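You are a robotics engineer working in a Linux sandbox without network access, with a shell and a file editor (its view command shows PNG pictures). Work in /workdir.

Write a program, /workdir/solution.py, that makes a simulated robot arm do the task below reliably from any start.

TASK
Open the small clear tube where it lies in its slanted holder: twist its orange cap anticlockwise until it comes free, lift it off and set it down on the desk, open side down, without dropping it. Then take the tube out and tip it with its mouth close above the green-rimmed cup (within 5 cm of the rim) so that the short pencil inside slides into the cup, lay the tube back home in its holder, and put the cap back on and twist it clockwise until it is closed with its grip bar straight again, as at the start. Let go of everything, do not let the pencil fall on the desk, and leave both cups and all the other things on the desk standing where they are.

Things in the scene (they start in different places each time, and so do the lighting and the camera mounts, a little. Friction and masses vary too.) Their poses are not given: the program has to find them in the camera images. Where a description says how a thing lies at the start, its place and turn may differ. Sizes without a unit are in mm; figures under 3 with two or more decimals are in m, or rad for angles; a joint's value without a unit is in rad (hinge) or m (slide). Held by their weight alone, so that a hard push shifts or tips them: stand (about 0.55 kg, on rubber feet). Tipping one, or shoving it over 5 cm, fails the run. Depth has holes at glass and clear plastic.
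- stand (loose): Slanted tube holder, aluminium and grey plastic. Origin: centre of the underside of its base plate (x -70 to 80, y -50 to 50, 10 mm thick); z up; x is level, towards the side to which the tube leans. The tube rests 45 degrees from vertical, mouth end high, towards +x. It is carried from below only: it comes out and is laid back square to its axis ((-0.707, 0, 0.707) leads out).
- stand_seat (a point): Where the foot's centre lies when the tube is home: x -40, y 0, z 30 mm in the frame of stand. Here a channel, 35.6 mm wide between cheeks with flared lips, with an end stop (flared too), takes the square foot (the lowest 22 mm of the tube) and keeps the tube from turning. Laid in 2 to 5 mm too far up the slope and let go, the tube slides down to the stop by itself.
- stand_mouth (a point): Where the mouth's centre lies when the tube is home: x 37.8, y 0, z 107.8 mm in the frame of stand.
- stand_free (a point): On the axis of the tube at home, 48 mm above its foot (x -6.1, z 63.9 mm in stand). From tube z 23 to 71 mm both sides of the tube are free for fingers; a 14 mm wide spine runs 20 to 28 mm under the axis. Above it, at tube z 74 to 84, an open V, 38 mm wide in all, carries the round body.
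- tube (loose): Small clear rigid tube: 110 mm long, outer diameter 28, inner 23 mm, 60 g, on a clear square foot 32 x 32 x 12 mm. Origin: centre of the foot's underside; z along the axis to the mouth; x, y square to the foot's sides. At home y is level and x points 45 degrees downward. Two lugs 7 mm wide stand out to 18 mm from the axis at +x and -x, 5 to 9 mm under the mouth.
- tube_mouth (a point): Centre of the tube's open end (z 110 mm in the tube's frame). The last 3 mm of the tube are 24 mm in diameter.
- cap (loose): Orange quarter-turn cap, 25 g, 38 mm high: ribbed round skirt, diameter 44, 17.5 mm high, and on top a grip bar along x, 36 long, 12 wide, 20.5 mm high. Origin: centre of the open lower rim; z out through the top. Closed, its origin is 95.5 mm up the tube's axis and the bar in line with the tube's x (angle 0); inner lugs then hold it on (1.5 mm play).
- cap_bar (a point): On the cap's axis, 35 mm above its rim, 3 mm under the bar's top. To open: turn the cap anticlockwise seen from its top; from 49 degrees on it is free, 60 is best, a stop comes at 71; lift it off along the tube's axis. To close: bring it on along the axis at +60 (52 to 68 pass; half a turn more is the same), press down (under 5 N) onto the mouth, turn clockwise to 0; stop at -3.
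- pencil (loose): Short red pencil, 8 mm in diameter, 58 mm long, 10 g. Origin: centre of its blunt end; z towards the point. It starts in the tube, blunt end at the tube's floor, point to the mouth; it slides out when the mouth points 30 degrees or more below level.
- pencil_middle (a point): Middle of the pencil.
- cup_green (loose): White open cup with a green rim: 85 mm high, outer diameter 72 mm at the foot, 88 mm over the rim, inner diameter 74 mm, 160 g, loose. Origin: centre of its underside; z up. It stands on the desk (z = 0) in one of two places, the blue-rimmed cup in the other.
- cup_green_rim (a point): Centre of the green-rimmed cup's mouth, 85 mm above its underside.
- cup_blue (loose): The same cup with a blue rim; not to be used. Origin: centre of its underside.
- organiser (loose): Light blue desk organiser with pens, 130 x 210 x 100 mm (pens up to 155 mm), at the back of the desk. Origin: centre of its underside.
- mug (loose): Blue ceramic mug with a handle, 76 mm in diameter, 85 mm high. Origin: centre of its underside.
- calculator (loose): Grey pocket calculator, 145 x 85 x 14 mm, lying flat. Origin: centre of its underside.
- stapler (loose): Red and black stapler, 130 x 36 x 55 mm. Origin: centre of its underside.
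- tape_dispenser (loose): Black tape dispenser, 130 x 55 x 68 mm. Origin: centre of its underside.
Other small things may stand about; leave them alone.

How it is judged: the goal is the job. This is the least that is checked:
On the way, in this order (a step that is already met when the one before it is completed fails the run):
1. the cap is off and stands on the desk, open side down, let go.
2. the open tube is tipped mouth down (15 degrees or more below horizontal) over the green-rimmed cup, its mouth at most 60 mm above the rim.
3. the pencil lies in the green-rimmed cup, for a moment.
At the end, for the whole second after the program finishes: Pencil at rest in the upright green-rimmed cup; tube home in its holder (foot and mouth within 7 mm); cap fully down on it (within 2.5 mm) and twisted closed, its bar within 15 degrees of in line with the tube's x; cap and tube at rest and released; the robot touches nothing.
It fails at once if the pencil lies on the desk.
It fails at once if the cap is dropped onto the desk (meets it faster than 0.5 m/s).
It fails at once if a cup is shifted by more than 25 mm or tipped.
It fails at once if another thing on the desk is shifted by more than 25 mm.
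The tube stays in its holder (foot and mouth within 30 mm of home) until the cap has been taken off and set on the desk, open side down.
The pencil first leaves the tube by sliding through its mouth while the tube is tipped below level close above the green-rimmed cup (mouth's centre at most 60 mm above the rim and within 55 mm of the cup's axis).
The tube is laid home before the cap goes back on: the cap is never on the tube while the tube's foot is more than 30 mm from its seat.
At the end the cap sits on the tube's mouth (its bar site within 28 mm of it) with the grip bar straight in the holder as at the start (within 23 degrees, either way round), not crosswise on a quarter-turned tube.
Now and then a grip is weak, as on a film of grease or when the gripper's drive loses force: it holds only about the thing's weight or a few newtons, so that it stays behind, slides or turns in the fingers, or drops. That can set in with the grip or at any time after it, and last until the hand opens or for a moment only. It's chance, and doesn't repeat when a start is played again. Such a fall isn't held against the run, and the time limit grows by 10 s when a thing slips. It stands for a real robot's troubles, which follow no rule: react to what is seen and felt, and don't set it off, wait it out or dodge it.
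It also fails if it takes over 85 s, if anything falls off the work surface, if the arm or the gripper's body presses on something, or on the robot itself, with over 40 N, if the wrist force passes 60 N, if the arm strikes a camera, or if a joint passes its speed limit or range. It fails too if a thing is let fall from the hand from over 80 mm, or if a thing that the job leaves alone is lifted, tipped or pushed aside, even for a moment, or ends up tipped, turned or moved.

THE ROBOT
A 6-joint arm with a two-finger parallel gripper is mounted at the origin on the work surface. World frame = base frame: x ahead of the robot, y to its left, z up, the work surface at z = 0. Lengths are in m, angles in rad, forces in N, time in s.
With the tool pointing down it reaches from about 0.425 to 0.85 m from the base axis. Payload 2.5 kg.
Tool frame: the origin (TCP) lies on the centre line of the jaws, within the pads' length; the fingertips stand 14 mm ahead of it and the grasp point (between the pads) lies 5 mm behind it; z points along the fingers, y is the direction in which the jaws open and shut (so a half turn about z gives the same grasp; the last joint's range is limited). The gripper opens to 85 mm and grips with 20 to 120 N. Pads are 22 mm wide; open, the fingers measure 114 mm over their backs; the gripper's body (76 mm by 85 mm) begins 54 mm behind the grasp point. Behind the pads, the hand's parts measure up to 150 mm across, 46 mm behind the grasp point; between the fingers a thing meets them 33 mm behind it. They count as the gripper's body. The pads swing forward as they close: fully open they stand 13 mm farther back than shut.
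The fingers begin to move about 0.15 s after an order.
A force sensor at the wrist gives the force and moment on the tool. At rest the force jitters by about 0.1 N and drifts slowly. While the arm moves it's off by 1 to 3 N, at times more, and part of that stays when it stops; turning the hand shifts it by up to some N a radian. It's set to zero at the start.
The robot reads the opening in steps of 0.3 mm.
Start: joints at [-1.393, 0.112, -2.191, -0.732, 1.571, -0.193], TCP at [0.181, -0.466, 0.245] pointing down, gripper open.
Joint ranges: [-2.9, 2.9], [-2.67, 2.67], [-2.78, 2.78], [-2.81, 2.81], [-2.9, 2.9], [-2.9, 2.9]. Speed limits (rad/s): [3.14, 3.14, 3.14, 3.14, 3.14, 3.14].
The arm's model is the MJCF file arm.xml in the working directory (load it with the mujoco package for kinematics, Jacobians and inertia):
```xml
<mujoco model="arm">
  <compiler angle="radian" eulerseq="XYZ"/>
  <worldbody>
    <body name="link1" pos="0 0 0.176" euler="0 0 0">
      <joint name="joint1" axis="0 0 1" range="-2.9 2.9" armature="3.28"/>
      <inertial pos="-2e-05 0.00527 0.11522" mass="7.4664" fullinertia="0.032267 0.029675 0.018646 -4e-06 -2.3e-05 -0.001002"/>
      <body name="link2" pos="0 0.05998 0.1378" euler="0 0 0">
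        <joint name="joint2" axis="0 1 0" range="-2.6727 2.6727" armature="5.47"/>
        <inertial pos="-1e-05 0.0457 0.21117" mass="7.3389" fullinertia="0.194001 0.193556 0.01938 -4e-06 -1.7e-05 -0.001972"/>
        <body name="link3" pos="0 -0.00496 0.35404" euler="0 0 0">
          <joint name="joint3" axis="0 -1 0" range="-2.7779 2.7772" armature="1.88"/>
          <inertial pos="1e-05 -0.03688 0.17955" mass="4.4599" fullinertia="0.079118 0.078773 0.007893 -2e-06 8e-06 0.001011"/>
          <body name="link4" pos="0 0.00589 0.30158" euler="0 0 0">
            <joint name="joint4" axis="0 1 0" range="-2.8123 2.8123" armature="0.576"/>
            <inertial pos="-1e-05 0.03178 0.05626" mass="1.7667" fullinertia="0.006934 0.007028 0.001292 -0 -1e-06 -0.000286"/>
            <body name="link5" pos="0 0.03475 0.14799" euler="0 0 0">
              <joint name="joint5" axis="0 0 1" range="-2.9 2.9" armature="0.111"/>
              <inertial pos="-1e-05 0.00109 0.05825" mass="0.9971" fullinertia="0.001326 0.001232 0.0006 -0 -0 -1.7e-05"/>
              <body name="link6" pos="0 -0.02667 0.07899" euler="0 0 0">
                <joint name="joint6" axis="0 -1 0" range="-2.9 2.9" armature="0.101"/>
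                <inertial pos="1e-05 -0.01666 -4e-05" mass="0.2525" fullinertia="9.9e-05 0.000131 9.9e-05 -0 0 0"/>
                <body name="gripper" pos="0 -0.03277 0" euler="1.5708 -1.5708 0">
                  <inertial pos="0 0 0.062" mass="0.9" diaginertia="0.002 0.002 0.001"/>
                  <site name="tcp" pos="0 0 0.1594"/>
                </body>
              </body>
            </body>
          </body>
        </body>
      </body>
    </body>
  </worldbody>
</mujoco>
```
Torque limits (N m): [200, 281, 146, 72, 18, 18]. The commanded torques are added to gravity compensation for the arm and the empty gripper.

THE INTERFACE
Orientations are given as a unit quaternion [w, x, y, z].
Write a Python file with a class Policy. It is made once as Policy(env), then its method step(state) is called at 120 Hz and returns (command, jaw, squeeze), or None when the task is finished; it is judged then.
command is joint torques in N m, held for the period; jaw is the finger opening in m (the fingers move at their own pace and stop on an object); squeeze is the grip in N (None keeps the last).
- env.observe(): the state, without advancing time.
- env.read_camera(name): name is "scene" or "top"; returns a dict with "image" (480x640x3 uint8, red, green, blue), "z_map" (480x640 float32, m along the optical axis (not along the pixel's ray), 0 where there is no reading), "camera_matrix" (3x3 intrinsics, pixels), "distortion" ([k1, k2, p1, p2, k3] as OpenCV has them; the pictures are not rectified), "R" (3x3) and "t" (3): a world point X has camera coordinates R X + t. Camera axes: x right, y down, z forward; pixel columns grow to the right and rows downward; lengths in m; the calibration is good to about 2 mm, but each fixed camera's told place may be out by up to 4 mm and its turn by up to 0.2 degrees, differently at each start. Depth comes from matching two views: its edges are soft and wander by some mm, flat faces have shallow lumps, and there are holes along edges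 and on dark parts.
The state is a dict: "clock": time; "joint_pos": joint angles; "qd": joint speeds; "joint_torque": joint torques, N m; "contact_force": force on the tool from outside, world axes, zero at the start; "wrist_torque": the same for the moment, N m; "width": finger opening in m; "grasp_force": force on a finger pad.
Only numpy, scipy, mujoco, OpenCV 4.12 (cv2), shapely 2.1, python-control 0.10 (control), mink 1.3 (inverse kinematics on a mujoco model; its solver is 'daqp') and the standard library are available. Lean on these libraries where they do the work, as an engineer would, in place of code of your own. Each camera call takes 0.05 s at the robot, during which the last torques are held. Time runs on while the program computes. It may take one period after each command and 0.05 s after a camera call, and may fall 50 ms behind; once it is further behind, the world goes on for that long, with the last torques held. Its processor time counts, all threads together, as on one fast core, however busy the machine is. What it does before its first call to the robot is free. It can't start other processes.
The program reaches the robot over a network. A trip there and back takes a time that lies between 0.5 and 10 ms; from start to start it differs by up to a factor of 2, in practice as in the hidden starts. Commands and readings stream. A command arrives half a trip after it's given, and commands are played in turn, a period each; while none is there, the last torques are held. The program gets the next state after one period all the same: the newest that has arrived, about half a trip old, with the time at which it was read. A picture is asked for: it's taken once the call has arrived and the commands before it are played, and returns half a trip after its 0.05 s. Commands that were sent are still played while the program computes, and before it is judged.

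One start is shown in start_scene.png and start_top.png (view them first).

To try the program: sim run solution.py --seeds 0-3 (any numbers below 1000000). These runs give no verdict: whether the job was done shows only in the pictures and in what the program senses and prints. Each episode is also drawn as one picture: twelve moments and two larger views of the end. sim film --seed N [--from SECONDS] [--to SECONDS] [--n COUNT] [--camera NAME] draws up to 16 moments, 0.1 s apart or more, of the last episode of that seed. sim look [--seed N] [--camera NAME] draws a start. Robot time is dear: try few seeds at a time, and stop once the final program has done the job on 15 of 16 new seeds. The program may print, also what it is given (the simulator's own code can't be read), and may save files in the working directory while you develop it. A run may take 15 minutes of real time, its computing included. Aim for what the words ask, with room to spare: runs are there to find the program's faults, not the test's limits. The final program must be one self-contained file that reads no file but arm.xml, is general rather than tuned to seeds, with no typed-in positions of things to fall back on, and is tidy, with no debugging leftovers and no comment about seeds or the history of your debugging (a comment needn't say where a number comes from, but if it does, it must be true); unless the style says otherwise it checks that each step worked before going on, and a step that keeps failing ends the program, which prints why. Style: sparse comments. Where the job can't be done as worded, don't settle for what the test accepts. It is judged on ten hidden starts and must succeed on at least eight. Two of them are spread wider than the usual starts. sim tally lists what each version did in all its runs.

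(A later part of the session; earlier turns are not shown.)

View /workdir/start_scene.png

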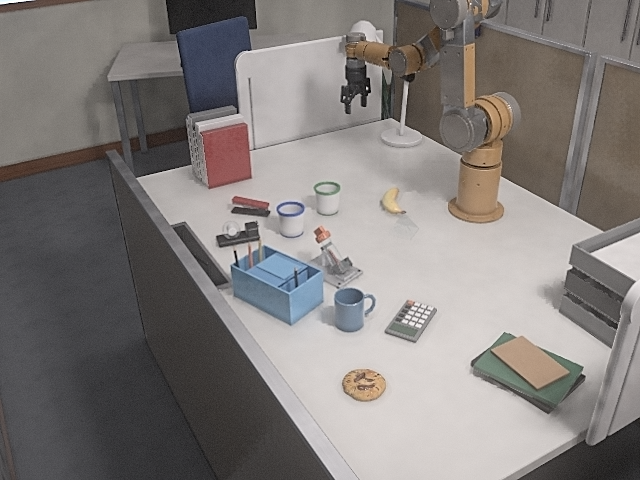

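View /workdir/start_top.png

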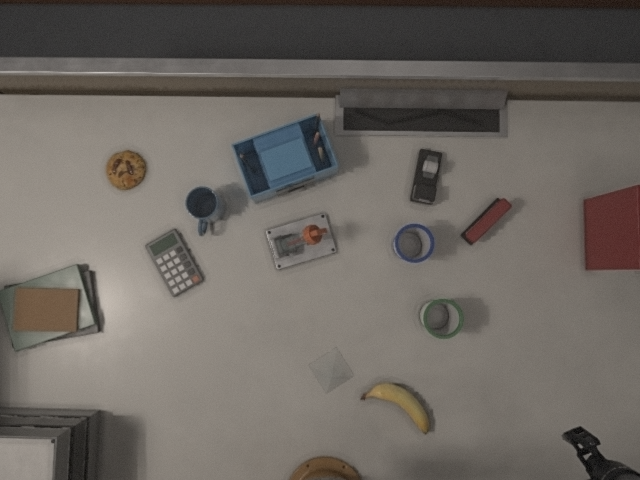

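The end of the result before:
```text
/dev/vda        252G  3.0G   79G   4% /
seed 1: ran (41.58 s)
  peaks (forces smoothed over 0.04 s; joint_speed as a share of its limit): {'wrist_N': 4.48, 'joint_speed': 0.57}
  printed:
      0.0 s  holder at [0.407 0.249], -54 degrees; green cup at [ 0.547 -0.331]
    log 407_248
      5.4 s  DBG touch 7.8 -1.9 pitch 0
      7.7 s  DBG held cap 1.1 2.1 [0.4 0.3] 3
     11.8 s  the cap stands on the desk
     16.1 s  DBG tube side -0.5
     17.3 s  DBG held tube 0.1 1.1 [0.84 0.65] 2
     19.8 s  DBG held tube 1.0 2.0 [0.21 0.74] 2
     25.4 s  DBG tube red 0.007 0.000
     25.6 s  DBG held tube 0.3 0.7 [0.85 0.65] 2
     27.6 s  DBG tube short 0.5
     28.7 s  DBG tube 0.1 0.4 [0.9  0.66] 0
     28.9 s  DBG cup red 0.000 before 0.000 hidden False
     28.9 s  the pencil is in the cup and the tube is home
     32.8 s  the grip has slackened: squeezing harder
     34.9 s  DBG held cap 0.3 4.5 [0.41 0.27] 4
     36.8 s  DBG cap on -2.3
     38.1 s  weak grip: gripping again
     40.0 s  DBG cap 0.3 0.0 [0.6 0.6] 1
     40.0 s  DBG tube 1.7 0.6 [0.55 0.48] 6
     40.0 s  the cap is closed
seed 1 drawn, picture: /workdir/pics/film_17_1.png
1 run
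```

View /workdir/pics/film_17_1.png

```bash
cd /workdir; python dev/rd.py 407_248 26-28.2 31.5-35 35.2-39; cat > dev/v5.py <<'E'
exec(open('dev/rd.py').read().split("if __name__")[0])
A=Arm();D=load('407_248');V=[v for v in views(D) if v[1]=='top'];home=D['stand'][-1]@TUBE_IN_STAND;r=[];r2=[]
for t,c,st,v in V:
  for P in ([A.fk(st['joint_pos'])[:3,3]] if 17<t<18 or 25<t<25.5 else [home[:3,3]+[0,0,.03],[.546,-.331,.04]] if t<1 or 28.8<t<29.5 else []):
    u,w=v.project(P).astype(int)-30;r.append(cv2.resize(v.image[w:w+60,u:u+60]*1.5,None,fx=5,fy=5,interpolation=0));r2.append(cv2.resize(np.dstack([128+1500*x[w:w+60,u:u+60] for x in (v.colours[0],)*3]),None,fx=5,fy=5,interpolation=0))
cv2.imwrite('pics/b.png',np.vstack([np.hstack(r),np.hstack(r2)]).clip(0,255).astype(np.uint8)[...,::-1])
E
python dev/v5.py
```

View /workdir/pics/a.png

View /workdir/pics/b.png

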